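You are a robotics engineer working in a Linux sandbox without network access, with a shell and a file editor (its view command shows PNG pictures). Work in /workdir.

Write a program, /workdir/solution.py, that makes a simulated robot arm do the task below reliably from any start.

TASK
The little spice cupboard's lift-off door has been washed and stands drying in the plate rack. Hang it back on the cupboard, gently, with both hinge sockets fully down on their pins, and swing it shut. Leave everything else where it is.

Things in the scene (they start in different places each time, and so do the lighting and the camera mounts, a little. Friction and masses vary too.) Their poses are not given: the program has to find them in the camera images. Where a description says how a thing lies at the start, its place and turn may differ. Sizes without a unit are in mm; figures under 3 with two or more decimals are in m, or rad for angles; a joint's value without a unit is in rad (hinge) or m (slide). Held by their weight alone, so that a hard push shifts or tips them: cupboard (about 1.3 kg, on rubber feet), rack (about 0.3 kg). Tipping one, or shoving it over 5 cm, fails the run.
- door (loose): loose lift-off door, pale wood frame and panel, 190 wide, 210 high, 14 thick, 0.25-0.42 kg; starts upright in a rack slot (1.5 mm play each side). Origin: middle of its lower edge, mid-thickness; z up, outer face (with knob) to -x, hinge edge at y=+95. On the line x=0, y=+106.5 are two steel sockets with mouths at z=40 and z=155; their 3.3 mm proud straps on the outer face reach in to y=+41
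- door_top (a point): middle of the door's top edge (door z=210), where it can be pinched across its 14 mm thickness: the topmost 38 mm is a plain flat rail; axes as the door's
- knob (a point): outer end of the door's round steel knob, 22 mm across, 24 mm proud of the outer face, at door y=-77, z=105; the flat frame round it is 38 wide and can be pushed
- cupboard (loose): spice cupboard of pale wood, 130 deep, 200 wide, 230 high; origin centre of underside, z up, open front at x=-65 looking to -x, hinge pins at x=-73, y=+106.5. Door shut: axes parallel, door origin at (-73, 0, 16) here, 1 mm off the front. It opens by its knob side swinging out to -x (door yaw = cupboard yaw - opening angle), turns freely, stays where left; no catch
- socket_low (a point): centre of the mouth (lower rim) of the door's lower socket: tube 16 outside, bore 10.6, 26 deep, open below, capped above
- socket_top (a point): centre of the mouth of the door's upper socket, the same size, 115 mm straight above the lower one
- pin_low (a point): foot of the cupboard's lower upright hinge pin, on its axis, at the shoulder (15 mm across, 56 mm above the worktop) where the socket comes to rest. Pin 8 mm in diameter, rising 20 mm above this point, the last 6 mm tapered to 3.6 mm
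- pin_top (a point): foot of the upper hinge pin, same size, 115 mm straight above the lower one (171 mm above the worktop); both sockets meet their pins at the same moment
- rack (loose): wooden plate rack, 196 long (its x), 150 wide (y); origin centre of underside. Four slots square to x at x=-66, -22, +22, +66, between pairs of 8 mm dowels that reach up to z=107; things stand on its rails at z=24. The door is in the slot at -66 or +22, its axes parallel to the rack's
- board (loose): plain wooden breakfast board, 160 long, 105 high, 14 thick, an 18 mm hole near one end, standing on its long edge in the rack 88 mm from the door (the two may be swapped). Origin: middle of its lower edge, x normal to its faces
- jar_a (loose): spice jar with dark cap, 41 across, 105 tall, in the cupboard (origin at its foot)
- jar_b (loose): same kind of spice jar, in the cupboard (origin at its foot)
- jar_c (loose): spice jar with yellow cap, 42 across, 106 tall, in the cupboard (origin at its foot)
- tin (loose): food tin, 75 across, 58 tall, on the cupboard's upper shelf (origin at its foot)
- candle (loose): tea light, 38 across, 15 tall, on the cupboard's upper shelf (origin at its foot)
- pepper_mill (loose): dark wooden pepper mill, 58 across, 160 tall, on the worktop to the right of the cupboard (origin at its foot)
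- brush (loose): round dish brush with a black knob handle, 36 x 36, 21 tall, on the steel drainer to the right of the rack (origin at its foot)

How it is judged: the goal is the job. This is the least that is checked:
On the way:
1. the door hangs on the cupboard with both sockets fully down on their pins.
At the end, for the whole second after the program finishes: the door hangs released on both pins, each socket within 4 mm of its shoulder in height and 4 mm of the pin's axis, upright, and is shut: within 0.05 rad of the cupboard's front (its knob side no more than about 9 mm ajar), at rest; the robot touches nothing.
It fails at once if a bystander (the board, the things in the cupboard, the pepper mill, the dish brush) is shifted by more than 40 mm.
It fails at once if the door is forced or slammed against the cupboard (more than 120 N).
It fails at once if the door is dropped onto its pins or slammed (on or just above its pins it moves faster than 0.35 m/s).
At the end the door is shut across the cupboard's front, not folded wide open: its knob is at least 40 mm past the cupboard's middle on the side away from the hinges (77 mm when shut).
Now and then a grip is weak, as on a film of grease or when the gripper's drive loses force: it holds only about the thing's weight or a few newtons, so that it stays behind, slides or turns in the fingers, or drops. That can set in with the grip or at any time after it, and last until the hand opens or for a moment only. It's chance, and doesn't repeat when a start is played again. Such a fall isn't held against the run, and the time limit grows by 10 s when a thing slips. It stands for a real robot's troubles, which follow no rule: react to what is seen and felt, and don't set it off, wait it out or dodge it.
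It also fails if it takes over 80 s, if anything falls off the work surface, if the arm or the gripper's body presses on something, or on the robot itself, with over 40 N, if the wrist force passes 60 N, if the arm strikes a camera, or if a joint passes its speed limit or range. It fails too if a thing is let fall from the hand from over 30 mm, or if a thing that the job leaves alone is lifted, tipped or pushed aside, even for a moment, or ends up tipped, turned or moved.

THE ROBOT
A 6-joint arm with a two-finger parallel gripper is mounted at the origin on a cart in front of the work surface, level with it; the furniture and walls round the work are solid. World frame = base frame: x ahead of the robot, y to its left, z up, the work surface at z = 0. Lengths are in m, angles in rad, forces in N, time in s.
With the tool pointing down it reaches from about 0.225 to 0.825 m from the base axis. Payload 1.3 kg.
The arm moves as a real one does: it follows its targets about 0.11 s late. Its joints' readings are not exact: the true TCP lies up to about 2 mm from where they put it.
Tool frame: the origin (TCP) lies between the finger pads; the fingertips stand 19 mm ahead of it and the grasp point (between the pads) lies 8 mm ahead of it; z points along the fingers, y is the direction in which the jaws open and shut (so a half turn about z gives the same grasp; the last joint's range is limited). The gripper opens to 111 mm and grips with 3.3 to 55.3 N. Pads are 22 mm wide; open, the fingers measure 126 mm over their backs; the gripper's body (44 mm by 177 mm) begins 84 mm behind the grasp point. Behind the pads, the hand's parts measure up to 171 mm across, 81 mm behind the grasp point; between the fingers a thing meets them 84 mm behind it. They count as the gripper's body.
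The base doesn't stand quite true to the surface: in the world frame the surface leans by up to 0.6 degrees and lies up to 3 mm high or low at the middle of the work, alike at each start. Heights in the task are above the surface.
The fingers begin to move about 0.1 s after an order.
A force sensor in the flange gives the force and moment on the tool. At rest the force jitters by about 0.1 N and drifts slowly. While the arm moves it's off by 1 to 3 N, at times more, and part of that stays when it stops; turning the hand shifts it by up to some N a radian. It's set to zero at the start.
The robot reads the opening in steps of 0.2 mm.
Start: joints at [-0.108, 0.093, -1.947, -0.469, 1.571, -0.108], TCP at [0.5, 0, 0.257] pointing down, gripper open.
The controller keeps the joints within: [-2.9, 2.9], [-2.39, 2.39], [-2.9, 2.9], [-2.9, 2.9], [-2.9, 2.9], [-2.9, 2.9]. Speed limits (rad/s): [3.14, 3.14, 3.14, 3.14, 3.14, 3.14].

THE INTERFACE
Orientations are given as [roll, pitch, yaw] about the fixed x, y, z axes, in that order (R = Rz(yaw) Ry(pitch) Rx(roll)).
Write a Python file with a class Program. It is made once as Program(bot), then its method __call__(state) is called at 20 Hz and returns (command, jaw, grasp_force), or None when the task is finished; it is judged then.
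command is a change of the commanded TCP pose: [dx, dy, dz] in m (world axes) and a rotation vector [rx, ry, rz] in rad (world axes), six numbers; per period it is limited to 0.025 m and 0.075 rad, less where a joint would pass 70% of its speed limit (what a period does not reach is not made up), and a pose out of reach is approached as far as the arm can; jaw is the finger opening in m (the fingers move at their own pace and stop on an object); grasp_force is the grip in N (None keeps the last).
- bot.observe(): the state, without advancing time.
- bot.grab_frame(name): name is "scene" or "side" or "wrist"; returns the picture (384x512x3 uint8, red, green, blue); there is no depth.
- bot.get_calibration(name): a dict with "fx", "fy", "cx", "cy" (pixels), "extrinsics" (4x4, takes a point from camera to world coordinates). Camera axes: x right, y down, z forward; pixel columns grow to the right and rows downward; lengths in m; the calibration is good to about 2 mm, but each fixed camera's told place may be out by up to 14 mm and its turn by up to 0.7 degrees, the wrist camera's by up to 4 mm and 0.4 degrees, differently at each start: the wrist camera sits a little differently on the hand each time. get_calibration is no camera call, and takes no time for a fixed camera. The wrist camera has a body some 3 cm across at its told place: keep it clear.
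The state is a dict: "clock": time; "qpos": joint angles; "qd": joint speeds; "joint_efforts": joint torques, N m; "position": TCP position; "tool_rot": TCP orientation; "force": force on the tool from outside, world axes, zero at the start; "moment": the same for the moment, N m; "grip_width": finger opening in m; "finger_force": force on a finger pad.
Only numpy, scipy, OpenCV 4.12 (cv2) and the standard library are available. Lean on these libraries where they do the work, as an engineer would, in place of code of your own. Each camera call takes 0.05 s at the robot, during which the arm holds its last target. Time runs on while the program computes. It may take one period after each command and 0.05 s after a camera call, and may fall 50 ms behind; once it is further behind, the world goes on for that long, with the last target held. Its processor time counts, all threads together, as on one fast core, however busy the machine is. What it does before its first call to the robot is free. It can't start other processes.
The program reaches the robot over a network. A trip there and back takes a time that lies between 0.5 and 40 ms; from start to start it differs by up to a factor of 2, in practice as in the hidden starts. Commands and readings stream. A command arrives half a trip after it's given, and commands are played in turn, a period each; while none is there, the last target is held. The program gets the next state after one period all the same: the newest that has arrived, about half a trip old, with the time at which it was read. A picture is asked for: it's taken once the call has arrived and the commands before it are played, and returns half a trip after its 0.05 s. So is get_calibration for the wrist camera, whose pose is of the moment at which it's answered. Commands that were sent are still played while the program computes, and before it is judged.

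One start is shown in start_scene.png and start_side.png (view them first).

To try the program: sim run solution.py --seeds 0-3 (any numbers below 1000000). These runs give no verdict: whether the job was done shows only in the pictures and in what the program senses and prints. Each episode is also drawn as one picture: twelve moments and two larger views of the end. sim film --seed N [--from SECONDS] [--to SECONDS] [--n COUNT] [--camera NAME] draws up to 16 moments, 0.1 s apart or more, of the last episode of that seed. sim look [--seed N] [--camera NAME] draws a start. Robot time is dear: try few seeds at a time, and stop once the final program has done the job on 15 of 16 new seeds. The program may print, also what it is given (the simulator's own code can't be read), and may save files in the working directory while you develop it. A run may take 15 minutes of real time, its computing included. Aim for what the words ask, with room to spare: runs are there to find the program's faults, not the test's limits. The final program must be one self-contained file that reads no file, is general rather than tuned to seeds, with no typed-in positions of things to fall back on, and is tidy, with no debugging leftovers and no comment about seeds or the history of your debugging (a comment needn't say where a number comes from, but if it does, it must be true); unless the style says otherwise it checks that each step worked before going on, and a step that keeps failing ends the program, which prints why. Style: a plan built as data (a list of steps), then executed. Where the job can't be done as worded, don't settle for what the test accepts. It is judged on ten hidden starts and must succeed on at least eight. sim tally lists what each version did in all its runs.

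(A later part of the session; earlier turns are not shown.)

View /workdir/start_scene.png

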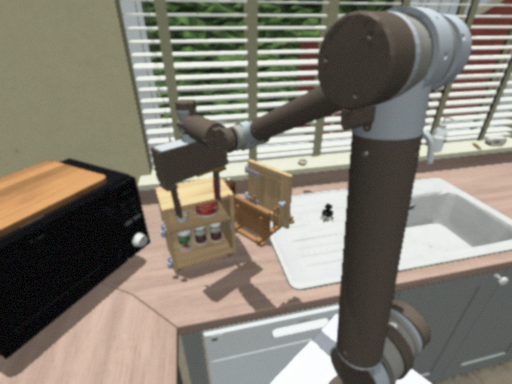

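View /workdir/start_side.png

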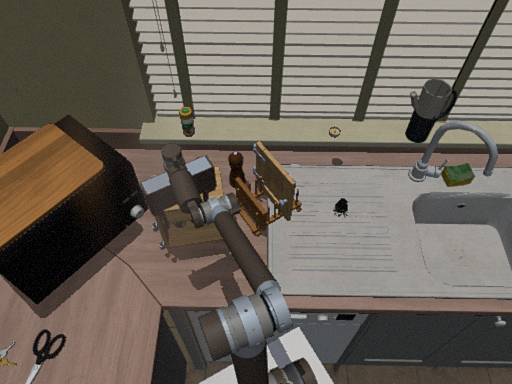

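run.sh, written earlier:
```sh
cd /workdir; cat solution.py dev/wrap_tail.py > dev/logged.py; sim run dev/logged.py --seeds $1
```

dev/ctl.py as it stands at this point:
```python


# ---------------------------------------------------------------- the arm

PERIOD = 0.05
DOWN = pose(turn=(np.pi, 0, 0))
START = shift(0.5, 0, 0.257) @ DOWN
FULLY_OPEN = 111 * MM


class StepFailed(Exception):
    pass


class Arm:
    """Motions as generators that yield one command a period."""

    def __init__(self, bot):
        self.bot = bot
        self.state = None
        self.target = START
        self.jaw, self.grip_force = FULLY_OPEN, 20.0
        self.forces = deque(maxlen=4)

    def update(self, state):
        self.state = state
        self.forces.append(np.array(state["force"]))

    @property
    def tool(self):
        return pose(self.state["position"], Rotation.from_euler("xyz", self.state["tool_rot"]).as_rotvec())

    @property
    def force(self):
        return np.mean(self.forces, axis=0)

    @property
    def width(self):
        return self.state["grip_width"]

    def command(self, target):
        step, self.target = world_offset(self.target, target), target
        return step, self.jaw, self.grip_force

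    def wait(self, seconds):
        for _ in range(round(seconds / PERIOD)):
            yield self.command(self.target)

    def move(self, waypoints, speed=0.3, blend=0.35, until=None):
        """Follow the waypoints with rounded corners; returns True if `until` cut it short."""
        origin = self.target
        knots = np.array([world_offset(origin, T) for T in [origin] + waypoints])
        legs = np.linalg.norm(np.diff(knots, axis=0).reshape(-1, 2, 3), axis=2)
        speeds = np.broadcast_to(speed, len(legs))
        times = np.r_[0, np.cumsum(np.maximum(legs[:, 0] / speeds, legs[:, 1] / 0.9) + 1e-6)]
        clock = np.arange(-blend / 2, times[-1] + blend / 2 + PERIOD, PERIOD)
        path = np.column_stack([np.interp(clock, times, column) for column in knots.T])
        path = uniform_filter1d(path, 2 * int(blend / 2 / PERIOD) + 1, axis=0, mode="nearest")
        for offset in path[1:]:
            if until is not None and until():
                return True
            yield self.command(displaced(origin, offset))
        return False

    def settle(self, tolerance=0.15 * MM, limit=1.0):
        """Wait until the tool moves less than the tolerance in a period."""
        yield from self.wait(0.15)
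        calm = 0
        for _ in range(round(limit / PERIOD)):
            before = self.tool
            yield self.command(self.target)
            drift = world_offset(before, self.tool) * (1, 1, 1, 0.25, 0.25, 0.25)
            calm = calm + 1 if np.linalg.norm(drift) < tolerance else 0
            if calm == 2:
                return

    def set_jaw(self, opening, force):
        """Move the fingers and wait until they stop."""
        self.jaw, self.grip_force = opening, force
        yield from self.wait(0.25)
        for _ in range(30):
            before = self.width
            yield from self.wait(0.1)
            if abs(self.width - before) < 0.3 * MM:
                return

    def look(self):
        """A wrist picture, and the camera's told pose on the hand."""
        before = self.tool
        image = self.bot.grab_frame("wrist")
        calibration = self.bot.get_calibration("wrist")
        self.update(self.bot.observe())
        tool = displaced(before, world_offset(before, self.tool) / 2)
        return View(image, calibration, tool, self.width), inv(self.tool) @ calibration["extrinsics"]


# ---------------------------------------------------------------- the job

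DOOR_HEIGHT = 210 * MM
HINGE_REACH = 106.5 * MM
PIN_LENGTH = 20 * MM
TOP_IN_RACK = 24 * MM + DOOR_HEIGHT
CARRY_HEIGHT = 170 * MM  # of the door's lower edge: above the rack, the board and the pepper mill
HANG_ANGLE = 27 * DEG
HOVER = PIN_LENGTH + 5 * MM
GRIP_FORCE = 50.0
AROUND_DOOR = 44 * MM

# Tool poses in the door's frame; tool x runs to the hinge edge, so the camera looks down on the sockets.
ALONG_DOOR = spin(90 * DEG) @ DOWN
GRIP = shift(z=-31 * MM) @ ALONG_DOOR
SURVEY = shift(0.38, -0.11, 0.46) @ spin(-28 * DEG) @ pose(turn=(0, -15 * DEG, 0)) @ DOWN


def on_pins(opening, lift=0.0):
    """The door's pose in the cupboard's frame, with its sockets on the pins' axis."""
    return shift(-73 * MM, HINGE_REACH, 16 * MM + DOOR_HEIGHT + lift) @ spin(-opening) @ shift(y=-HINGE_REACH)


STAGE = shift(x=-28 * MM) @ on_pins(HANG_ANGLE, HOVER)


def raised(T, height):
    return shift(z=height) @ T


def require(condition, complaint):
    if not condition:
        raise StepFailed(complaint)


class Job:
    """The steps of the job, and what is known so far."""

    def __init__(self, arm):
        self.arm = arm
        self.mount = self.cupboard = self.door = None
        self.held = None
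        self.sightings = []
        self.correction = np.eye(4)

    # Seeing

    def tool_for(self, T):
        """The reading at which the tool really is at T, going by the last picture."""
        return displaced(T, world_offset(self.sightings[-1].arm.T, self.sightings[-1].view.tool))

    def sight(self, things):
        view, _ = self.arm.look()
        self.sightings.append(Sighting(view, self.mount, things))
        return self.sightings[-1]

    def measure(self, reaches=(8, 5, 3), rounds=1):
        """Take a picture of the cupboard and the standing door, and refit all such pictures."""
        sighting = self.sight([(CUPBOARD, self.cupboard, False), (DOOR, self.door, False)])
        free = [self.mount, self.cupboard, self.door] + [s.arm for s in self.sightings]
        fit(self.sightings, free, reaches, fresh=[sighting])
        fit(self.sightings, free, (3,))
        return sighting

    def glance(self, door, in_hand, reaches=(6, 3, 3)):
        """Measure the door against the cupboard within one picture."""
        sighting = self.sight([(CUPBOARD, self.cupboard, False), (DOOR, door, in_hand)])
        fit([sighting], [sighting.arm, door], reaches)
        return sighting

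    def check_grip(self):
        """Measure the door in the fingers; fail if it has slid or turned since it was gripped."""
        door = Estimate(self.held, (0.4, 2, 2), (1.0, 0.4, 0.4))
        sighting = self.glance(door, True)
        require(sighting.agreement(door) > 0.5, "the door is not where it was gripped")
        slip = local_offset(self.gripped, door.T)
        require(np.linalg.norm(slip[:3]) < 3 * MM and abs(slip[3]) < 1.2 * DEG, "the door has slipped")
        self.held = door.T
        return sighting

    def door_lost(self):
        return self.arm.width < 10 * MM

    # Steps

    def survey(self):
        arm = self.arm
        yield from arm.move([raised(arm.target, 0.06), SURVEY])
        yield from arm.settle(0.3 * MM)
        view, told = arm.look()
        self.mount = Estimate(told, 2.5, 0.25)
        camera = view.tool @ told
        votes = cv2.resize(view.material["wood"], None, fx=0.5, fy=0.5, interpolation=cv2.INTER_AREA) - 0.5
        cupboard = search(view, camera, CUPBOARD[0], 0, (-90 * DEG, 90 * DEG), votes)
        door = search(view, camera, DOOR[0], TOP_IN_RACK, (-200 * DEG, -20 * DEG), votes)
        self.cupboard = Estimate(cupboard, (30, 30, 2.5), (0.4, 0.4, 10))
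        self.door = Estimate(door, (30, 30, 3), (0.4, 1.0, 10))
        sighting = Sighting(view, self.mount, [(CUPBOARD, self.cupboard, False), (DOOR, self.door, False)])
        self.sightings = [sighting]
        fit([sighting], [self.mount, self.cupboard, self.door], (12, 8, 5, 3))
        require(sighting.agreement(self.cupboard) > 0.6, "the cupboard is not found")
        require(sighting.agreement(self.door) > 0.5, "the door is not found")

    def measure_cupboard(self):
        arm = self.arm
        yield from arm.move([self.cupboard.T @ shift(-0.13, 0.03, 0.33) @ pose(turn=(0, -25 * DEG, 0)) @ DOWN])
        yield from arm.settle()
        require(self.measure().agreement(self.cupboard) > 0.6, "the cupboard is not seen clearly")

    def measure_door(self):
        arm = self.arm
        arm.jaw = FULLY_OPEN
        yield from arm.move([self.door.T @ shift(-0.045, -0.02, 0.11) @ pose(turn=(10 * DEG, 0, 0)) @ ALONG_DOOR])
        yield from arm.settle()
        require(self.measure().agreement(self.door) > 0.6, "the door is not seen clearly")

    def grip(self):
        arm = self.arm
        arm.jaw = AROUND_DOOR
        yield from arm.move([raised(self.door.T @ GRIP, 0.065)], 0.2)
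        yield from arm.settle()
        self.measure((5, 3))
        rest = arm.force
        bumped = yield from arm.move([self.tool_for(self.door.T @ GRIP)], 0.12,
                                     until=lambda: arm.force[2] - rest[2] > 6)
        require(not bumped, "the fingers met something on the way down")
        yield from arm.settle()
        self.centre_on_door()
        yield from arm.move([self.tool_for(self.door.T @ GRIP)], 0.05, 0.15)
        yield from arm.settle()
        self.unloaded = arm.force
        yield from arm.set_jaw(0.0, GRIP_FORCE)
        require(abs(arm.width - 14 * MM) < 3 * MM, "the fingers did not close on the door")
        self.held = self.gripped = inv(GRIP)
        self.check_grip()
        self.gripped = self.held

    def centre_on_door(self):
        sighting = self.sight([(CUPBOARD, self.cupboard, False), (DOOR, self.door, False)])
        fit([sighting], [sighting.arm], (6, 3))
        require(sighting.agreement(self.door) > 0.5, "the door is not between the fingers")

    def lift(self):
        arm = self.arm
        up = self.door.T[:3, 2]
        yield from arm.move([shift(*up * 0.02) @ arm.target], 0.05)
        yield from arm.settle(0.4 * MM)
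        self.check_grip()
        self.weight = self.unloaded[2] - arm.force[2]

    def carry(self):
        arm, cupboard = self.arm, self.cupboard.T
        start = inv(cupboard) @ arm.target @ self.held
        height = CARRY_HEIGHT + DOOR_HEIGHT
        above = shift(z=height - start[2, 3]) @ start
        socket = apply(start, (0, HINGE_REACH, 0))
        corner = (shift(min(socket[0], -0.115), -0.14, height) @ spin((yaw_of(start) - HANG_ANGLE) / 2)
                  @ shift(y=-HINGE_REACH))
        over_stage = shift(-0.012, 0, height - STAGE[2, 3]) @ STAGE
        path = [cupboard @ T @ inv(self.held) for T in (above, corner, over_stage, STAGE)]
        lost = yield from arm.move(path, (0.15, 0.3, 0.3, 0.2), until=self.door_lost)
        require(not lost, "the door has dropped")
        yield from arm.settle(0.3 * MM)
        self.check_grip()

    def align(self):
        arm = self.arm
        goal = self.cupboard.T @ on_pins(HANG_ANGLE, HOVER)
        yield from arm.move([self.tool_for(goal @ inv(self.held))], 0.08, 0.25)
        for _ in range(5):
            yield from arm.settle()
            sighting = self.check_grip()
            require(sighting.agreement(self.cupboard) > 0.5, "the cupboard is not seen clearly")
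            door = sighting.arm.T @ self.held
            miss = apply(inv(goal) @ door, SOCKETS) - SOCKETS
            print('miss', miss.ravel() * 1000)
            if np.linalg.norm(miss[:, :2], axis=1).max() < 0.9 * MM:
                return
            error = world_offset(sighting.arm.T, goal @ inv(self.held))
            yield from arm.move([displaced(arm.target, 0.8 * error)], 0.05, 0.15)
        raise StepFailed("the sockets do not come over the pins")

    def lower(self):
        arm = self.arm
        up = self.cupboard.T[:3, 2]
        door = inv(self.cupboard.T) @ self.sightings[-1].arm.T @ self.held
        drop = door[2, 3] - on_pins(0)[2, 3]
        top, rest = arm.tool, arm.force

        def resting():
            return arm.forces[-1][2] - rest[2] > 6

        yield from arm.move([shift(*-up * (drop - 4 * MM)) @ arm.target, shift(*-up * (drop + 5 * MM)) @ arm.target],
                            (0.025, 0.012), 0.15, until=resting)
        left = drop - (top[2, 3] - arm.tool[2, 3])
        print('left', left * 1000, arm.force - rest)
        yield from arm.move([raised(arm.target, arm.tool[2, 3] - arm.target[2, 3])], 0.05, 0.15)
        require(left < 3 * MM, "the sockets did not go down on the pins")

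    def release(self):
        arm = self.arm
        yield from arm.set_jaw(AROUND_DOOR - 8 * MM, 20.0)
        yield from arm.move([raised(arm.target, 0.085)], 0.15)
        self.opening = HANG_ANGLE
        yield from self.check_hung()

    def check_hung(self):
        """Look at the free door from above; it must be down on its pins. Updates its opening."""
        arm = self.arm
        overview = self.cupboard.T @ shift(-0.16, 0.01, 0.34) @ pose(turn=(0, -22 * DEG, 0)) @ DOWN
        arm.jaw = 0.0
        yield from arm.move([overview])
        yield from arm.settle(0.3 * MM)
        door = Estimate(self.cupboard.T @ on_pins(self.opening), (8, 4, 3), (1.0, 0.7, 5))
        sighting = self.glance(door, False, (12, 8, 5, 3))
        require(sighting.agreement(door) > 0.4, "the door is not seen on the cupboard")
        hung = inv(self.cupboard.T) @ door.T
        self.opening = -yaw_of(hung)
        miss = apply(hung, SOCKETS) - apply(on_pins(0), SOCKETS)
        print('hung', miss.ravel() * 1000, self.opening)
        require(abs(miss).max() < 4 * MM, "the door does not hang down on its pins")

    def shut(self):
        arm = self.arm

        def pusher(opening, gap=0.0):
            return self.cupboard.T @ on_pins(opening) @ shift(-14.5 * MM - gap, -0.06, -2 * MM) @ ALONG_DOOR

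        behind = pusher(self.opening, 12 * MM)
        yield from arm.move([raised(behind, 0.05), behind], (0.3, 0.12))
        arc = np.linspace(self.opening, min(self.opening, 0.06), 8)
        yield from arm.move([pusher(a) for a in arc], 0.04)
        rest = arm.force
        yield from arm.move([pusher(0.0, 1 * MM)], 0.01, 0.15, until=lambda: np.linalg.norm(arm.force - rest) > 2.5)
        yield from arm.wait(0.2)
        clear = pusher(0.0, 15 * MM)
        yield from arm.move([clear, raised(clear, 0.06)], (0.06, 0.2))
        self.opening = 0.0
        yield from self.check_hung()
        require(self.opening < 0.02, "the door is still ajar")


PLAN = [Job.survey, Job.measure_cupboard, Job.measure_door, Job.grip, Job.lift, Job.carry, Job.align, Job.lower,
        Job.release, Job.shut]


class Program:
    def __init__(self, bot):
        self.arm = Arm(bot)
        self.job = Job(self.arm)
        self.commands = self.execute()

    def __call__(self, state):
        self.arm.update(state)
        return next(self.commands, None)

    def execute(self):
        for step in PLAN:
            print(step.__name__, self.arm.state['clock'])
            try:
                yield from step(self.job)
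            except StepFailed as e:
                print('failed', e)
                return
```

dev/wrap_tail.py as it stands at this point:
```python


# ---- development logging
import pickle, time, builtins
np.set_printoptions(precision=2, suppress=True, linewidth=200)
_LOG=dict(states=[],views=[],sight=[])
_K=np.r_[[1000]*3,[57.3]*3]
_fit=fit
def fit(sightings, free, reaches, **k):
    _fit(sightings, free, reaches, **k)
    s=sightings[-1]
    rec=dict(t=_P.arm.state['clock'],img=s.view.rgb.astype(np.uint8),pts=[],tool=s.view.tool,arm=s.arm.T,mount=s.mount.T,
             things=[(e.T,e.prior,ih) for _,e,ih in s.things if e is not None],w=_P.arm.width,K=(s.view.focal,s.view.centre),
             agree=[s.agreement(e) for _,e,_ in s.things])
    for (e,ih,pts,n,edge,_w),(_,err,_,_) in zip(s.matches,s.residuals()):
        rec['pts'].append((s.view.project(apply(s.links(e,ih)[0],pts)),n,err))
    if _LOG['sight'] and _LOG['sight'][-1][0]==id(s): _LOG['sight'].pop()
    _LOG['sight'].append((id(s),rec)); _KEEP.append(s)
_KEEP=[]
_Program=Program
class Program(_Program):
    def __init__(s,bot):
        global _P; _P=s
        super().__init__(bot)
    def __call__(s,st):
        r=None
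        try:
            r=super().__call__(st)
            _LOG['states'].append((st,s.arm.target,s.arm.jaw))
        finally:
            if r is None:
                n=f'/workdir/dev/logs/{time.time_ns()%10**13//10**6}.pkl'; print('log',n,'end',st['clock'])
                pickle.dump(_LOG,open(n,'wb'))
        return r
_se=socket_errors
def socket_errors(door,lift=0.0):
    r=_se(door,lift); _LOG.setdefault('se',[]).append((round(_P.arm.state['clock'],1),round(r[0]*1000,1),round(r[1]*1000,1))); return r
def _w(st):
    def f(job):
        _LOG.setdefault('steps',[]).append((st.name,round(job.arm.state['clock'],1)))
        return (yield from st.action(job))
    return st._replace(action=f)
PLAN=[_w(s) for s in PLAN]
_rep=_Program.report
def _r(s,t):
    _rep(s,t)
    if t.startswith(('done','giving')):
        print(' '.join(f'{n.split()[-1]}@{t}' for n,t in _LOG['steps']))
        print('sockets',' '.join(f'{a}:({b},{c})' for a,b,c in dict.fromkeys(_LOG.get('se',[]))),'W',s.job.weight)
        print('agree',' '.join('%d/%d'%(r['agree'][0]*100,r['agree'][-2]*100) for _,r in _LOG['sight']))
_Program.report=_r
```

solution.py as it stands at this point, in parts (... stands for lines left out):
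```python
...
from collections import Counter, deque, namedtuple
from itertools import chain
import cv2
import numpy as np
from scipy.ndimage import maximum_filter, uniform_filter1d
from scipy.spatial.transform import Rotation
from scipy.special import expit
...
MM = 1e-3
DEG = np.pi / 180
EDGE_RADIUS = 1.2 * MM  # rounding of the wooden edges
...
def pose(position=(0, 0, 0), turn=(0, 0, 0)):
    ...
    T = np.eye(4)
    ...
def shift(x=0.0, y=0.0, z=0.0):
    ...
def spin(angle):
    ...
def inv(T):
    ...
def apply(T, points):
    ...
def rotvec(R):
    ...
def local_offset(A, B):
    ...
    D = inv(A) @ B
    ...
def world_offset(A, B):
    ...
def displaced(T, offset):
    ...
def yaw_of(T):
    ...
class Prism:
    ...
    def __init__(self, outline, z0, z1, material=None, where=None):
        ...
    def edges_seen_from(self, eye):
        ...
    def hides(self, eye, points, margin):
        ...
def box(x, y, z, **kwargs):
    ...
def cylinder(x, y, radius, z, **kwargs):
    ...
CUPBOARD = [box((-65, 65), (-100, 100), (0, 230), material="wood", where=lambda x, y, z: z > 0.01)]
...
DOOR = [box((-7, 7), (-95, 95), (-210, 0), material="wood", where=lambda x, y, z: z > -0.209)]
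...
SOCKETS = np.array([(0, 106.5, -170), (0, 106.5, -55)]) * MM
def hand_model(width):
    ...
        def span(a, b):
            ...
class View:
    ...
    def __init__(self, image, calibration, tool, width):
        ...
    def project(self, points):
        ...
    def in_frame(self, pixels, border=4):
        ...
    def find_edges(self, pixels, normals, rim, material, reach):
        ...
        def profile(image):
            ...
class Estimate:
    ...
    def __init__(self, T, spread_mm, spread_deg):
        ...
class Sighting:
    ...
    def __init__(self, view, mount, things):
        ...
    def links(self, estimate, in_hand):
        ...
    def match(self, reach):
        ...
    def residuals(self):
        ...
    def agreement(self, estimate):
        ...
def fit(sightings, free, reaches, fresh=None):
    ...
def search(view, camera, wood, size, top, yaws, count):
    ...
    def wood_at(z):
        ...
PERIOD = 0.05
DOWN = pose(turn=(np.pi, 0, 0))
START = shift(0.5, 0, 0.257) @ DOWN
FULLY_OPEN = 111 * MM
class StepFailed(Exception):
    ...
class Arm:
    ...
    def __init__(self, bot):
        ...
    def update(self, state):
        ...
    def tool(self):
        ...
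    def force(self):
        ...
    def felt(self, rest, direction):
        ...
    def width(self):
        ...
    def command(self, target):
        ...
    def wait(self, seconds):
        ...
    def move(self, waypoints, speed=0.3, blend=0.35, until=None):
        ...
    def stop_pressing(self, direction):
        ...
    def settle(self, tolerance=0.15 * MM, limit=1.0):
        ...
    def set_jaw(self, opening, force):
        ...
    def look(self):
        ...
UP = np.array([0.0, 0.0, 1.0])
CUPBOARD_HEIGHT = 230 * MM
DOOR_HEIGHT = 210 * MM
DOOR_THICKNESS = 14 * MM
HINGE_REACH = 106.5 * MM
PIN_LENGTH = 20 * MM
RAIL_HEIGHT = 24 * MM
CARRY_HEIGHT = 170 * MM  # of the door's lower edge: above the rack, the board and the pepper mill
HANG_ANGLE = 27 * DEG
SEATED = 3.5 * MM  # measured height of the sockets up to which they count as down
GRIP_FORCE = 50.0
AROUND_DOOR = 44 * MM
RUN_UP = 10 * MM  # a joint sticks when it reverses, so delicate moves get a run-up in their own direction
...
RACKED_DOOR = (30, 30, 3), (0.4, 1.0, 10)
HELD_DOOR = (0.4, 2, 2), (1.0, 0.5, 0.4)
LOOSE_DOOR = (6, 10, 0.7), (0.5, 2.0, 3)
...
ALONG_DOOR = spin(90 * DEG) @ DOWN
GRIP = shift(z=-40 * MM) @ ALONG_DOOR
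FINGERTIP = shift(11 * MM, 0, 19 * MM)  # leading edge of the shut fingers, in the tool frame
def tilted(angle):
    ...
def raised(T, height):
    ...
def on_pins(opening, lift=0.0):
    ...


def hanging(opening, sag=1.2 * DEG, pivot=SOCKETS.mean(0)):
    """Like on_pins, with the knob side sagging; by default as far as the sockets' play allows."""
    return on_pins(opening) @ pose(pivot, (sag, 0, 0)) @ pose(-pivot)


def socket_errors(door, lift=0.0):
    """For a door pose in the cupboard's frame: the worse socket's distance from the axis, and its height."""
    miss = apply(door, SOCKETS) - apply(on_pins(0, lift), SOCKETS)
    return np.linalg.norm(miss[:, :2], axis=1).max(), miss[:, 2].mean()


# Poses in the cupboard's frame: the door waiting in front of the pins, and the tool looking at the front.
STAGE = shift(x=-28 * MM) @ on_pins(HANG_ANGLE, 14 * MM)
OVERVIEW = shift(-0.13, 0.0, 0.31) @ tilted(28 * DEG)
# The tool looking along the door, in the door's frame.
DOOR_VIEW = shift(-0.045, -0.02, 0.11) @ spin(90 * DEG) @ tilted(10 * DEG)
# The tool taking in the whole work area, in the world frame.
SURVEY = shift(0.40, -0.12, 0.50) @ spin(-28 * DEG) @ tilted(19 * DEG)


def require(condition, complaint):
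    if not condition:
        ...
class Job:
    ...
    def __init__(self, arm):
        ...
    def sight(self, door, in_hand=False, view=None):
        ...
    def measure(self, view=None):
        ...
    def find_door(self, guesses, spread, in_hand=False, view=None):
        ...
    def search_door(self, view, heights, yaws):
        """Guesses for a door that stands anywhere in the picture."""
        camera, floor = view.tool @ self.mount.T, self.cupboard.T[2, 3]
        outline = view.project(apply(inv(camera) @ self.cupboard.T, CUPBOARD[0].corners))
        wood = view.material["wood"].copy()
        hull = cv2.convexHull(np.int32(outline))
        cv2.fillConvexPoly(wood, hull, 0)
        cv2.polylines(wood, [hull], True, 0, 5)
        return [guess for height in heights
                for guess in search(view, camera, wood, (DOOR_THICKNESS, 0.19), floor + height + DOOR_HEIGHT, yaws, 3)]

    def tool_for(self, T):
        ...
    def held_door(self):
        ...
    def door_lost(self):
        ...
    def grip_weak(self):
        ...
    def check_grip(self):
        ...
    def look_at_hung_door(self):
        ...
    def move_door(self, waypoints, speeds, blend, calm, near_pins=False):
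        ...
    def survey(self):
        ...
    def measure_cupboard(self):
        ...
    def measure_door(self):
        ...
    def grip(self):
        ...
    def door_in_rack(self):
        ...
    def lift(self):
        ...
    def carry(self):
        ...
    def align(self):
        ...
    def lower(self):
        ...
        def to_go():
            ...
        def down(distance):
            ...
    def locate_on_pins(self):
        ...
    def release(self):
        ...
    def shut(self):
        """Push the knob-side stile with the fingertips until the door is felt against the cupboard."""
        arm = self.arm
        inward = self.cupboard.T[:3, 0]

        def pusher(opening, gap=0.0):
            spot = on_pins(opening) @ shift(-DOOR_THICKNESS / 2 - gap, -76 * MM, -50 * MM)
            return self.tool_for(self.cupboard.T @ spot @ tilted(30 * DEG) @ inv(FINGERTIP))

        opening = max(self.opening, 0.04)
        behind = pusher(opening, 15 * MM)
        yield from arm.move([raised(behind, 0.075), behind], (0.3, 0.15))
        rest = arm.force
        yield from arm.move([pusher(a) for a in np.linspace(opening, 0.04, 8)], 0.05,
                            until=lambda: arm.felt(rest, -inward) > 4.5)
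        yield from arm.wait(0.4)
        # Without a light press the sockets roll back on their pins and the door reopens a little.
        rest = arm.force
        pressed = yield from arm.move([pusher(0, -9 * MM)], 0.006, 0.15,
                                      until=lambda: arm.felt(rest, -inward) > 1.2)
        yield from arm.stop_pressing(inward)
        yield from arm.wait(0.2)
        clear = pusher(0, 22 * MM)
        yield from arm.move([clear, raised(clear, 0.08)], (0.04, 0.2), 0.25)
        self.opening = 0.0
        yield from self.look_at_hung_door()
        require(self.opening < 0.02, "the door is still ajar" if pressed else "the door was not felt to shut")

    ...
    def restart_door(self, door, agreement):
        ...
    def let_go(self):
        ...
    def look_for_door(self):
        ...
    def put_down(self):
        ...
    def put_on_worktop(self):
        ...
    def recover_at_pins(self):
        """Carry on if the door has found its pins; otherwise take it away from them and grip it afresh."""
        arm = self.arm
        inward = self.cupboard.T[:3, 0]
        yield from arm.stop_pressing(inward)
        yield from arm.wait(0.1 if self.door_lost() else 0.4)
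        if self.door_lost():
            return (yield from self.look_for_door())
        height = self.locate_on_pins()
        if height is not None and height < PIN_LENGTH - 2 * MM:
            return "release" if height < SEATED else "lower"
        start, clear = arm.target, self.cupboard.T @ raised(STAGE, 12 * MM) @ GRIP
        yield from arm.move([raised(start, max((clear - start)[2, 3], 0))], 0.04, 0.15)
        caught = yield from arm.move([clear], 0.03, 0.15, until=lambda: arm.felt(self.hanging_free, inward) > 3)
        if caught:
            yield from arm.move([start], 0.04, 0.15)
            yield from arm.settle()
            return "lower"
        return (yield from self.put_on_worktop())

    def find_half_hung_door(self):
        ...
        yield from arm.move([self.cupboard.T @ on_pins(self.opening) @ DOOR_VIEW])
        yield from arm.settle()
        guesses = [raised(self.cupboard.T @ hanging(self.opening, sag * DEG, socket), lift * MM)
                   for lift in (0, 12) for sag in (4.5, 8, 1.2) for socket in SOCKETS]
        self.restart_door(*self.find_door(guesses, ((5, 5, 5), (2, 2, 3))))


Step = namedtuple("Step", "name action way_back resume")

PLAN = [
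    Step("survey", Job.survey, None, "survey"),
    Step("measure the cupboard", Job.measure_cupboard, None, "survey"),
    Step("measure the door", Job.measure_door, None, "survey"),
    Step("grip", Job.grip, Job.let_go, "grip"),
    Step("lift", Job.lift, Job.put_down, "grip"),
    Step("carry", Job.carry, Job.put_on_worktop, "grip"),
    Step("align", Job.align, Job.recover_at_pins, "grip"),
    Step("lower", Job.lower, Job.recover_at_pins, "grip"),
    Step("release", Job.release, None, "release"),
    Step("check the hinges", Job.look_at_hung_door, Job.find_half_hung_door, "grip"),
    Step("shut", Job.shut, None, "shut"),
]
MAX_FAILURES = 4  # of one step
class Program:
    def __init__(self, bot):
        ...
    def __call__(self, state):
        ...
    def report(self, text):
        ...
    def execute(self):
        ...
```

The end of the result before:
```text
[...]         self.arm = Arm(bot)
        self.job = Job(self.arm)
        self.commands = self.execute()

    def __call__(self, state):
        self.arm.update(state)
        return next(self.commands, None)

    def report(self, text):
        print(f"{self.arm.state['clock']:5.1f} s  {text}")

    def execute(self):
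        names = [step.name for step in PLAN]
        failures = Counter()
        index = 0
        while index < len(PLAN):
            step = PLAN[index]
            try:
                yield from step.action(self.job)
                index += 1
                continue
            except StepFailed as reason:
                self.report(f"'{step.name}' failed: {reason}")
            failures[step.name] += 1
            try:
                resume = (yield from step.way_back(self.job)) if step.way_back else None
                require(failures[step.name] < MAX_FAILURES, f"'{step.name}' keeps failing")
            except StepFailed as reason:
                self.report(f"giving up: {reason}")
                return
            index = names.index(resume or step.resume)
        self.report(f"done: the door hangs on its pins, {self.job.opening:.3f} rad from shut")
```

```bash
cd /workdir; python3 - <<'E'
s=open('solution.py').read()
def rep(a,b,n=1):
    global s
    assert s.count(a)==n,(a,s.count(a))
    s=s.replace(a,b)
rep("def socket_errors(door, lift=0.0):","def socket_errors(door):")
rep("apply(on_pins(0, lift), SOCKETS)","apply(on_pins(0), SOCKETS)")
rep('''        yield from arm.stop_pressing(inward)
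        yield from arm.wait(0.1 if''','''        arm.grip_force = GRIP_FORCE
        yield from arm.stop_pressing(inward)
        yield from arm.wait(0.1 if''')
rep('''        return [guess for height in heights
                for guess in search(view, camera, wood, (DOOR_THICKNESS, 0.19), floor + height + DOOR_HEIGHT, yaws, 3)]
''','''        tops = [floor + height + DOOR_HEIGHT for height in heights]
        return [guess for top in tops for guess in search(view, camera, wood, (DOOR_THICKNESS, 0.19), top, yaws, 3)]
''')
rep("    # Seeing\n","    # Seeing, feeling and checking\n")
rep("DOOR_VIEW = shift","DOOR_VIEW = shift")
rep('Step = namedtuple("Step", "name action way_back resume")\n','# When an action fails, its way back (if any) is run and the plan resumes at the named step.\nStep = namedtuple("Step", "name action way_back resume")\n')
open('solution.py','w').write(s)
E
sed -i 's/_se(door,lift)/_se(door)/' dev/wrap_tail.py; sed -n '1,/- the arm/p' solution.py; sim run solution.py --seeds 1000-1007
```

```text
"""Hang the spice cupboard's lift-off door on its pins and swing it shut.

Wire-frame models of the cupboard, the door and the finger pads are fitted to the edges in
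wrist-camera pictures. The door is pinched at its top rail, lined up with the pins within a
single picture, lowered and pressed shut by feel. PLAN, at the end, lists the steps.
"""
from collections import Counter, deque, namedtuple
from itertools import chain

import cv2
import numpy as np
from scipy.ndimage import maximum_filter, uniform_filter1d
from scipy.spatial.transform import Rotation
from scipy.special import expit

cv2.setNumThreads(1)

MM = 1e-3
DEG = np.pi / 180
EDGE_RADIUS = 1.2 * MM  # rounding of the wooden edges

# ---------------------------------------------------------------- geometry


def pose(position=(0, 0, 0), turn=(0, 0, 0)):
    """4x4 pose from a position and a rotation vector."""
    T = np.eye(4)
    T[:3, :3] = Rotation.from_rotvec(turn).as_matrix()
    T[:3, 3] = position
    return T


def shift(x=0.0, y=0.0, z=0.0):
    return pose((x, y, z))


def spin(angle):
    return pose(turn=(0, 0, angle))


def inv(T):
    return np.linalg.inv(T)


def apply(T, points):
    return np.asarray(points) @ T[:3, :3].T + T[:3, 3]


def rotvec(R):
    return Rotation.from_matrix(R[:3, :3]).as_rotvec()


def local_offset(A, B):
    """Position and rotation vector of pose B in the frame of pose A."""
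    D = inv(A) @ B
    return np.r_[D[:3, 3], rotvec(D)]


def world_offset(A, B):
    """Move and turn, in world axes, that take pose A to pose B."""
    return np.r_[B[:3, 3] - A[:3, 3], rotvec(B[:3, :3] @ A[:3, :3].T)]


def displaced(T, offset):
    """Pose T moved and turned about its own origin, in world axes."""
    out = pose(T[:3, 3] + offset[:3], offset[3:])
    out[:3, :3] = out[:3, :3] @ T[:3, :3]
    return out


def yaw_of(T):
    return np.arctan2(T[1, 0], T[0, 0])


class Prism:
    """Convex prism along z, with sample points on its edges to look for in pictures."""

    def __init__(self, outline, z0, z1, material=None, where=None):
        outline = np.asarray(outline, float)
        n = len(outline)
        low, high = (np.c_[outline, np.full(n, z)] for z in (z0, z1))
        sides = np.cross(np.roll(low, -1, 0) - low, (0, 0, 1))
        sides /= np.linalg.norm(sides, axis=1)[:, None]
        self.normals = np.vstack([sides, (0, 0, -1), (0, 0, 1)])
        self.offsets = np.r_[(sides * low).sum(1), -z0, z1]
        self.corners = np.vstack([low, high])
        self.material = material
        if material is None:
            return
        samples = []
        for i in range(n):
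            j = (i + 1) % n
            for a, b, faces in ((high[i], high[j], (i, n + 1)), (low[i], low[j], (i, n)),
                                (low[j], high[j], (i, j))):
                length = np.linalg.norm(b - a)
                count = max(1, round(length / (4 * MM)))
                samples += [np.r_[a + (b - a) * (k + 0.5) / count, (b - a) / count, faces] for k in range(count)]
        samples = np.array(samples)
        if where is not None:
            samples = samples[where(*samples[:, :3].T)]
        self.points, self.strides = samples[:, :3], samples[:, 3:6]
        self.faces = samples[:, 6:].astype(int)

    def edges_seen_from(self, eye):
        """Points, strides and inward directions of the outline and of the top face's rim."""
        normals = self.normals[self.faces]
        facing = np.einsum("nkj,nj->nk", normals, eye - self.points) > 0
        outline = facing[:, 0] != facing[:, 1]
        rim = facing.all(1) & (self.faces[:, 1] == len(self.normals) - 1) & (self.material == "wood")
        inward = -np.where((facing[:, 0] & outline)[:, None], normals[:, 1], normals[:, 0])
        points = self.points
        if self.material == "wood":
            # On a rounded edge the outline is where the line of sight grazes it, the rim halfway round.
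            grazing = np.cross(self.strides, eye - points)
            grazing *= np.sign((grazing * normals.sum(1)).sum(1))[:, None]
            grazing = np.where(rim[:, None], 2 * normals[:, 0] + normals[:, 1], grazing)
            grazing /= np.linalg.norm(grazing, axis=1)[:, None] + 1e-12
            points = points + EDGE_RADIUS * (grazing - normals.sum(1))
        seen = outline | rim
        return points[seen], self.strides[seen], inward[seen], rim[seen]

    def hides(self, eye, points, margin):
        """Whether the prism, grown by the margin, lies between the eye and each point."""
        rate = (points - eye) @ self.normals.T
        at = (self.offsets + margin - self.normals @ eye) / np.where(rate == 0, 1e-12, rate)
        enter = np.where(rate < 0, at, 0).max(1)
        leave = np.where(rate >= 0, at, 1).min(1)
        return enter < np.minimum(leave, 1)


def box(x, y, z, **kwargs):
    """Box from its extents in mm."""
    outline = [(x[0], y[0]), (x[1], y[0]), (x[1], y[1]), (x[0], y[1])]
    return Prism(np.array(outline) * MM, z[0] * MM, z[1] * MM, **kwargs)


def cylinder(x, y, radius, z, **kwargs):
    """Upright cylinder from sizes in mm."""
    a = np.arange(24) * 15 * DEG
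    outline = np.c_[x + radius * np.cos(a), y + radius * np.sin(a)]
    return Prism(outline * MM, z[0] * MM, z[1] * MM, **kwargs)


CUPBOARD = [box((-65, 65), (-100, 100), (0, 230), material="wood", where=lambda x, y, z: z > 0.01)]
CUPBOARD += [cylinder(-73, 106.5, 7.5, (z - 16, z), material="steel",
                      where=lambda x, y, z: x < -0.069) for z in (56, 171)]

# The door's frame here has its origin at the middle of the top edge.
DOOR = [box((-7, 7), (-95, 95), (-210, 0), material="wood", where=lambda x, y, z: z > -0.209)]
DOOR += [cylinder(0, 106.5, 7.8, (z, z + 28), material="steel",
                  where=lambda x, y, z: y > 0.105) for z in (-170, -55)]
DOOR += [box((-10.3, -7), (41, 104), (z + 2, z + 26)) for z in (-170, -55)]
DOOR += [box((-31, -7), (-88, -66), (-116, -94))]
SOCKETS = np.array([(0, 106.5, -170), (0, 106.5, -55)]) * MM


def hand_model(width):
    """Pads, fingers and body of the gripper in the tool frame."""
    half = width / 2 / MM
    parts = [box((-24, 24), (-90, 90), (-120, -74))]
    for side in (-1, 1):
        def span(a, b):
            return sorted((side * (half + a), side * (half + b)))
        parts.append(box((-11, 11), span(0, 7.5), (-19, 19), material="pad",
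                         where=lambda x, y, z: (abs(y) < width / 2 + 1e-6) & (z > -0.017) & (x < 0.0105)))
        parts.append(box((-13, 13), span(2, 20), (-75, -25)))
    return parts


# ---------------------------------------------------------------- vision


class View:
    """A wrist picture, with the pose and opening of the hand that took it."""

    def __init__(self, image, calibration, tool, width):
        self.focal = np.array([calibration["fx"], calibration["fy"]])
        self.centre = np.array([calibration["cx"], calibration["cy"]])
        self.tool, self.hand = tool, hand_model(width)
        self.rgb = image.astype(np.float32)
        r, g, b = cv2.split(np.log(cv2.GaussianBlur(self.rgb, (3, 3), 0.6) + 4))
        red, yellow = r - g, g - b
        self.material = {
            "wood": expit((yellow - 0.26) / 0.025) * expit((0.32 - red) / 0.015) * expit((g - 3.2) / 0.1),
            "steel": expit((0.11 - np.maximum(red, yellow)) / 0.02) * expit((g - 3.6) / 0.1),
            "pad": expit((red - yellow - 0.16) / 0.03) * expit((4.6 - g) / 0.1),
        }

    def project(self, points):
        return points[..., :2] / np.maximum(points[..., 2:], 1e-3) * self.focal + self.centre

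    def in_frame(self, pixels, border=4):
        size = np.array(self.rgb.shape[1::-1])
        return ((pixels > border) & (pixels < size - 1 - border)).all(-1)

    def find_edges(self, pixels, normals, rim, material, reach):
        """Distance along each outward normal to the best edge of the material, and its quality."""
        across = np.arange(-reach - 3, reach + 3.25, 0.5)
        along = np.arange(-1, 2) * (1.0 if material == "steel" else 1.5)
        grid = (pixels[:, None, None] + across[:, None, None] * normals[:, None, None]
                + along[:, None] * (normals[:, ::-1] * (1, -1))[:, None, None])
        flat = grid.reshape(len(pixels), -1, 2).astype(np.float32)

        def profile(image):
            values = cv2.remap(image, flat, None, cv2.INTER_LINEAR, borderMode=cv2.BORDER_REPLICATE)
            return values.reshape(*grid.shape[:3], -1).mean(2)

        rgb, made_of = profile(self.rgb), profile(self.material[material])[..., 0]
        slope = np.zeros_like(made_of)
        slope[:, 1:-1] = np.linalg.norm(rgb[:, 2:] - rgb[:, :-2], axis=2)
        light = rgb.mean(2)
        inner, outer, middle = np.s_[:, 3:-9], np.s_[:, 9:-3], np.s_[:, 6:-6]
        contrast = slope[middle] / (np.maximum(light[inner], light[outer]) + 20)
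        darker = light[outer] < light[inner]
        beyond = np.maximum(1 - made_of[outer], 0.4 if material == "steel" else 0.5 * darker)
        beyond = np.where(rim[:, None], darker, beyond)
        quality = np.minimum(contrast, 0.25 + 0.1 * contrast) * made_of[inner] * beyond
        best = (quality * np.exp(-0.5 * (across[6:-6] / reach) ** 2)).argmax(1)
        rows = np.arange(len(pixels))
        window = best[:, None] + 6 + np.arange(-3, 4)
        weight = slope[rows[:, None], window] ** 2 + 1e-9
        return (weight * across[window]).sum(1) / weight.sum(1), quality[rows, best]


class Estimate:
    """A pose being fitted, tied to its first value by a spread (mm, degrees; its own axes)."""

    def __init__(self, T, spread_mm, spread_deg):
        self.T, self.prior = T.copy(), T.copy()
        self.spread = np.r_[np.broadcast_to(spread_mm, 3) * MM, np.broadcast_to(spread_deg, 3) * DEG]


class Sighting:
    """A view and the things in it; each thing is (model, estimate, whether it moves with the hand)."""

    def __init__(self, view, mount, things):
        self.view, self.mount = view, mount
        self.arm = Estimate(view.tool, 1.0, 0.12)
        self.things = things + [(view.hand, None, True)]
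        self.matches, self.expected = [], Counter()

    def links(self, estimate, in_hand):
        """Camera-from-model pose, and each estimate it depends on with its frame and sign."""
        T = inv(self.mount.T)
        links = [(self.mount, np.eye(4), -1)]
        if not in_hand:
            links.append((self.arm, T, -1))
            T = T @ inv(self.arm.T)
        if estimate is not None:
            T = T @ estimate.T
            links.append((estimate, T, 1))
        return T, links

    def match(self, reach):
        """Pair the visible edge points of the models with edges in the picture."""
        view = self.view
        frames = [self.links(estimate, in_hand)[0] for _, estimate, in_hand in self.things]
        solids = [(solid, inv(T)) for (model, _, _), T in zip(self.things, frames) for solid in model]
        self.matches, self.expected = [], Counter()
        for (model, estimate, in_hand), T in zip(self.things, frames):
            for solid in (s for s in model if s.material):
                points, strides, inward, rim = solid.edges_seen_from(inv(T)[:3, 3])
                seen = apply(T, points)
                pixels = view.project(seen)
                keep = view.in_frame(pixels) & (seen[:, 2] > 0.03)
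                for other, back in solids:
                    if other is not solid:
                        keep &= ~other.hides(back[:3, 3], apply(back, seen), 1.5 * MM)
                if not keep.any():
                    continue
                points, pixels, rim = points[keep], pixels[keep], rim[keep]
                along = view.project(apply(T, points + strides[keep])) - pixels
                inside = view.project(apply(T, points + MM * inward[keep])) - pixels
                length = np.linalg.norm(along, axis=1) + 1e-9
                normals = along[:, ::-1] * (1, -1) / length[:, None]
                normals *= np.where((normals * inside).sum(1) > 0, -1, 1)[:, None]
                distance, quality = view.find_edges(pixels, normals, rim, solid.material, reach)
                good = quality > 0.04
                weights = np.minimum(length / 3, 1)
                self.expected[estimate] += weights.sum()
                edge = (pixels * normals).sum(1) + distance
                self.matches.append((estimate, in_hand, points[good], normals[good], edge[good], weights[good]))

    def residuals(self):
        """For each matched solid: its estimate, the pixel errors, their weights and their derivatives."""
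        view = self.view
        for estimate, in_hand, points, normals, edge, weights in self.matches:
            T, links = self.links(estimate, in_hand)
            seen = apply(T, points)
            error = (view.project(seen) * normals).sum(1) - edge
            scaled = normals * view.focal / seen[:, 2:]
            gradient = np.c_[scaled, -(scaled * seen[:, :2]).sum(1) / seen[:, 2]]
            derivatives = []
            for link, frame, sign in links:
                g = gradient @ frame[:3, :3]
                derivatives.append((link, sign * np.c_[g, np.cross(apply(inv(frame), seen), g)]))
            yield estimate, error, weights, derivatives

    def agreement(self, estimate):
        """Share of a thing's visible edges that were found where the estimate puts them."""
        found = sum(weights[abs(error) < 1.2].sum() for e, error, weights, _ in self.residuals() if e is estimate)
        return found / max(self.expected[estimate], 20)


def fit(sightings, free, reaches, fresh=None):
    """Adjust the free estimates so that the models' edges lie on the pictures' edges."""
    slot = {e: slice(6 * i, 6 * i + 6) for i, e in enumerate(free)}
    stiffness = np.concatenate([e.spread for e in free]) ** -2
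    for reach in reaches:
        for sighting in fresh or sightings:
            sighting.match(reach)
        for scale in (reach / 2, reach / 3, reach / 4, reach / 5):
            hessian = np.diag(stiffness)
            slope = stiffness * np.concatenate([local_offset(e.prior, e.T) for e in free])
            for sighting in sightings:
                for _, error, weights, derivatives in sighting.residuals():
                    jacobian = np.zeros((len(error), len(slope)))
                    for link, block in derivatives:
                        if link in slot:
                            jacobian[:, slot[link]] = block
                    weighted = jacobian.T * weights / (1 + (error / max(scale, 0.6)) ** 2)
                    hessian += weighted @ jacobian
                    slope += weighted @ error
            step = -np.linalg.solve(hessian, slope)
            for e in free:
                e.T = e.T @ pose(*step[slot[e]].reshape(2, 3))


def search(view, camera, wood, size, top, yaws, count):
    """Upright poses, best first, at which the wood mask shows a block of this footprint and height."""
    cell = 3 * MM
    x, y = camera[:2, 3]
    grid = np.stack(np.meshgrid(np.arange(x - 0.25, x + 0.42, cell), np.arange(y - 0.45, y + 0.4, cell)), -1)

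    def wood_at(z):
        points = np.dstack([grid, np.full(grid.shape[:2], z)])
        return cv2.remap(wood, view.project(apply(inv(camera), points)).astype(np.float32), None, cv2.INTER_LINEAR)

    below = np.mean([wood_at(top - depth) for depth in (0.04, 0.09, 0.14, 0.19)], 0)
    columns = wood_at(top) * (0.3 + 0.7 * below ** 2)
    half = int(np.hypot(*size) / 2 / cell) + 5
    cells = np.stack(np.meshgrid(*[np.arange(-half, half + 1) * cell] * 2), -1)
    scores = []
    for yaw in yaws:
        beyond = (abs(cells @ spin(yaw)[:2, :2]) - np.array(size) / 2).max(-1)
        inside, surround = beyond < 0, (beyond >= 0) & (beyond < 12 * MM)
        scores.append(cv2.filter2D(columns, -1, inside / inside.sum() - 0.7 * surround / surround.sum()))
    best, best_yaw = np.max(scores, 0), yaws[np.argmax(scores, 0)]
    peaks = np.argwhere(best == maximum_filter(best, 5))
    peaks = peaks[np.argsort(-best[tuple(peaks.T)])[:count]]
    return [shift(*grid[i, j], top) @ spin(best_yaw[i, j]) for i, j in peaks]


# ---------------------------------------------------------------- the arm
seed 1000: ran (33.68 s, 1.21 s of it while the program computed)
  peaks (forces smoothed over 0.04 s; joint_speed as a share of its limit): {'wrist_N': 5.91, 'joint_speed': 0.43}
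  printed:
     32.3 s  done: the door hangs on its pins, -0.000 rad from shut
seed 1001: ran (58.15 s, 2.22 s of it while the program computed)
  peaks (forces smoothed over 0.04 s; joint_speed as a share of its limit): {'wrist_N': 13.77, 'joint_speed': 0.36}
  printed:
     31.8 s  'shut' failed: the door is not seen on the cupboard
     40.0 s  'shut' failed: the door is not seen on the cupboard
     48.3 s  'shut' failed: the door is not seen on the cupboard
     56.5 s  'shut' failed: the door is not seen on the cupboard
     56.5 s  giving up: 'shut' keeps failing
seed 1002: ran (35.06 s, 1.12 s of it while the program computed)
  peaks (forces smoothed over 0.04 s; joint_speed as a share of its limit): {'wrist_N': 13.39, 'joint_speed': 0.34}
  printed:
     33.7 s  done: the door hangs on its pins, -0.005 rad from shut
seed 1003: ran (34.61 s, 1.11 s of it while the program computed)
  peaks (forces smoothed over 0.04 s; joint_speed as a share of its limit): {'wrist_N': 13.56, 'joint_speed': 0.37}
  printed:
     33.2 s  done: the door hangs on its pins, -0.005 rad from shut
seed 1004: ran (33.67 s, 1.04 s of it while the program computed)
  peaks (forces smoothed over 0.04 s; joint_speed as a share of its limit): {'wrist_N': 5.6, 'joint_speed': 0.32}
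  printed:
     32.3 s  done: the door hangs on its pins, -0.004 rad from shut
seed 1005: ran (33.51 s, 0.97 s of it while the program computed)
  peaks (forces smoothed over 0.04 s; joint_speed as a share of its limit): {'wrist_N': 10.74, 'joint_speed': 0.36}
  printed:
     32.1 s  done: the door hangs on its pins, -0.008 rad from shut
seed 1006: ran (33.65 s, 1.06 s of it while the program computed)
  peaks (forces smoothed over 0.04 s; joint_speed as a share of its limit): {'wrist_N': 4.74, 'joint_speed': 0.38}
  printed:
     32.3 s  done: the door hangs on its pins, -0.006 rad from shut
seed 1007: ran (33.58 s, 1.01 s of it while the program computed)
  peaks (forces smoothed over 0.04 s; joint_speed as a share of its limit): {'wrist_N': 5.82, 'joint_speed': 0.31}
  printed:
     32.2 s  done: the door hangs on its pins, -0.003 rad from shut
seed 1000 drawn, picture: /workdir/pics/film_40_1000.png
seed 1001 drawn, picture: /workdir/pics/film_40_1001.png
seed 1002 drawn, picture: /workdir/pics/film_40_1002.png
seed 1003 drawn, picture: /workdir/pics/film_40_1003.png
seed 1004 drawn, picture: /workdir/pics/film_40_1004.png
seed 1005 drawn, picture: /workdir/pics/film_40_1005.png
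seed 1006 drawn, picture: /workdir/pics/film_40_1006.png
seed 1007 drawn, picture: /workdir/pics/film_40_1007.png
8 run
```

View /workdir/pics/film_40_1001.png

```bash
cd /workdir; sim tally | tail -3; sh dev/run.sh 1001
```

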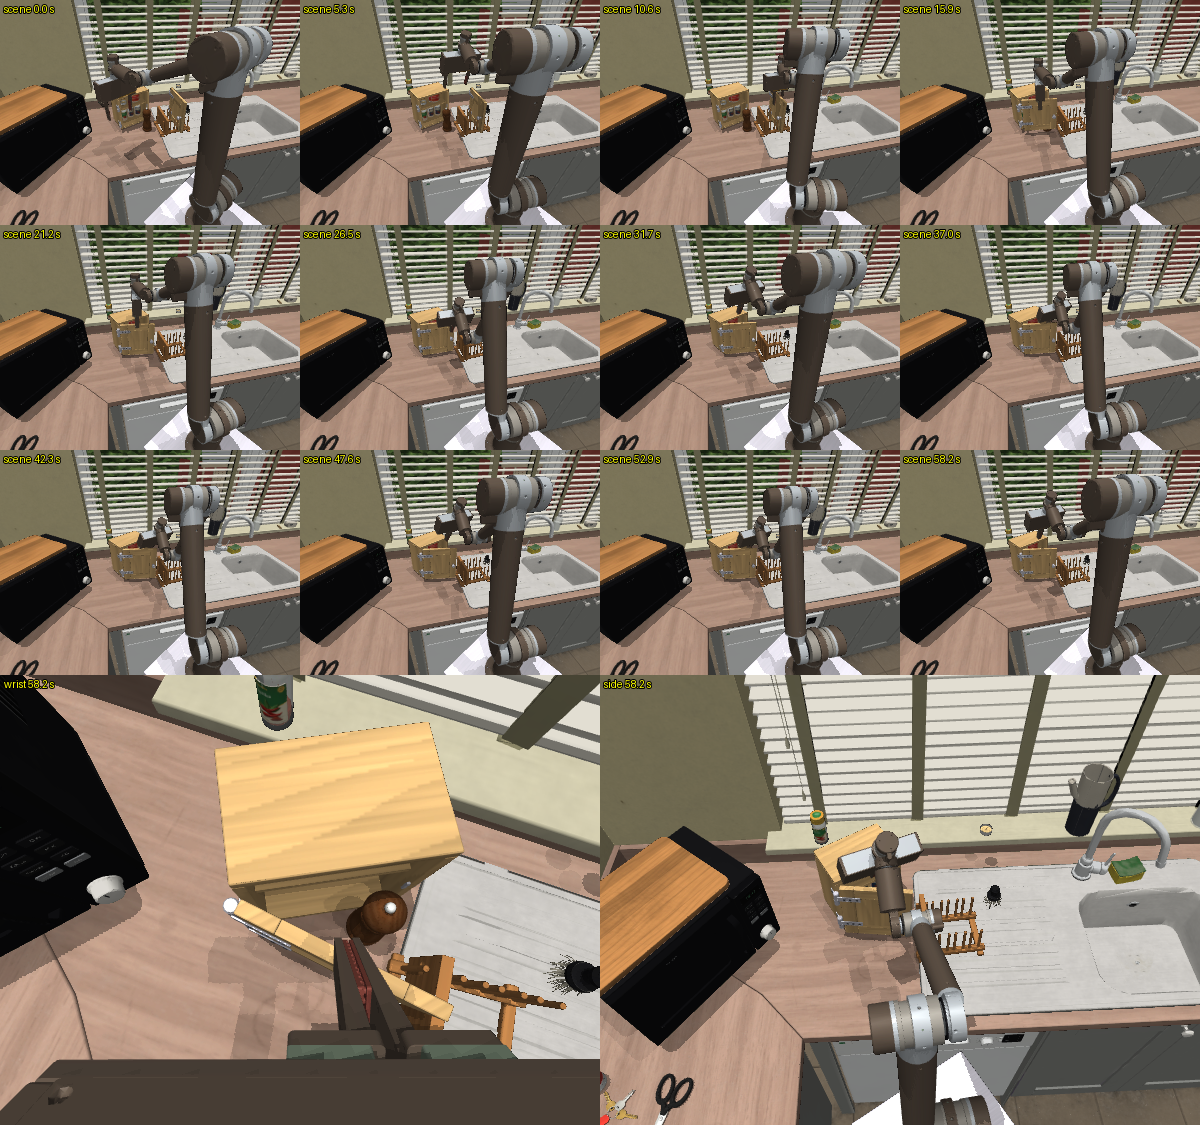

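```text
version 20, dev/inj_23.py: 1 runs, on seeds 23; peak wrist force 11 N, highest fall 4 mm, largest shift of a thing to be left alone 3 mm
version 21, dev/inj_22.py: 1 runs, on seeds 22; peak wrist force 12 N, highest fall 0 mm, largest shift of a thing to be left alone 3 mm
version 22, solution.py as it stands: 8 runs, on seeds 1000-1007; peak wrist force 14 N, highest fall 0 mm, largest shift of a thing to be left alone 76 mm
seed 1001: ran (58.38 s, 2.54 s of it while the program computed)
  peaks (forces smoothed over 0.04 s; joint_speed as a share of its limit): {'wrist_N': 13.82, 'joint_speed': 0.36}
  printed:
     31.9 s  'shut' failed: the door is not seen on the cupboard
     40.1 s  'shut' failed: the door is not seen on the cupboard
     48.4 s  'shut' failed: the door is not seen on the cupboard
     56.7 s  'shut' failed: the door is not seen on the cupboard
     56.7 s  giving up: 'shut' keeps failing
    survey@0.0 cupboard@2.0 door@4.5 grip@6.3 lift@11.0 carry@11.9 align@15.9 lower@17.9 release@20.2 hinges@21.7 shut@24.1 shut@31.9 shut@40.1 shut@48.4
    sockets 11.9:(338.8,26.5) 15.9:(27.8,13.0) 17.9:(0.6,25.2) 20.2:(1.8,0.7) 24.1:(1.3,-1.9) W 3.952800148491346
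    agree 99/99 99/98 99/98 98/98 97/100 96/97 0/92 0/97 23/98 99/97 100/99 100/96 100/98 12/12 13/12 12/12 13/13 12/12 14/23 12/12 16/13 14/12 16/13 15/12 16/13 13/9 16/13 15/13 16/12 15/13 16/12 15/13 14/15 15/13 14/14 14/13 14/14 15/14 14/14 13/17 14/14
    log /workdir/dev/logs/6221799.pkl end 56.6167
seed 1001 drawn, picture: /workdir/pics/film_41_1001.png
1 run
```

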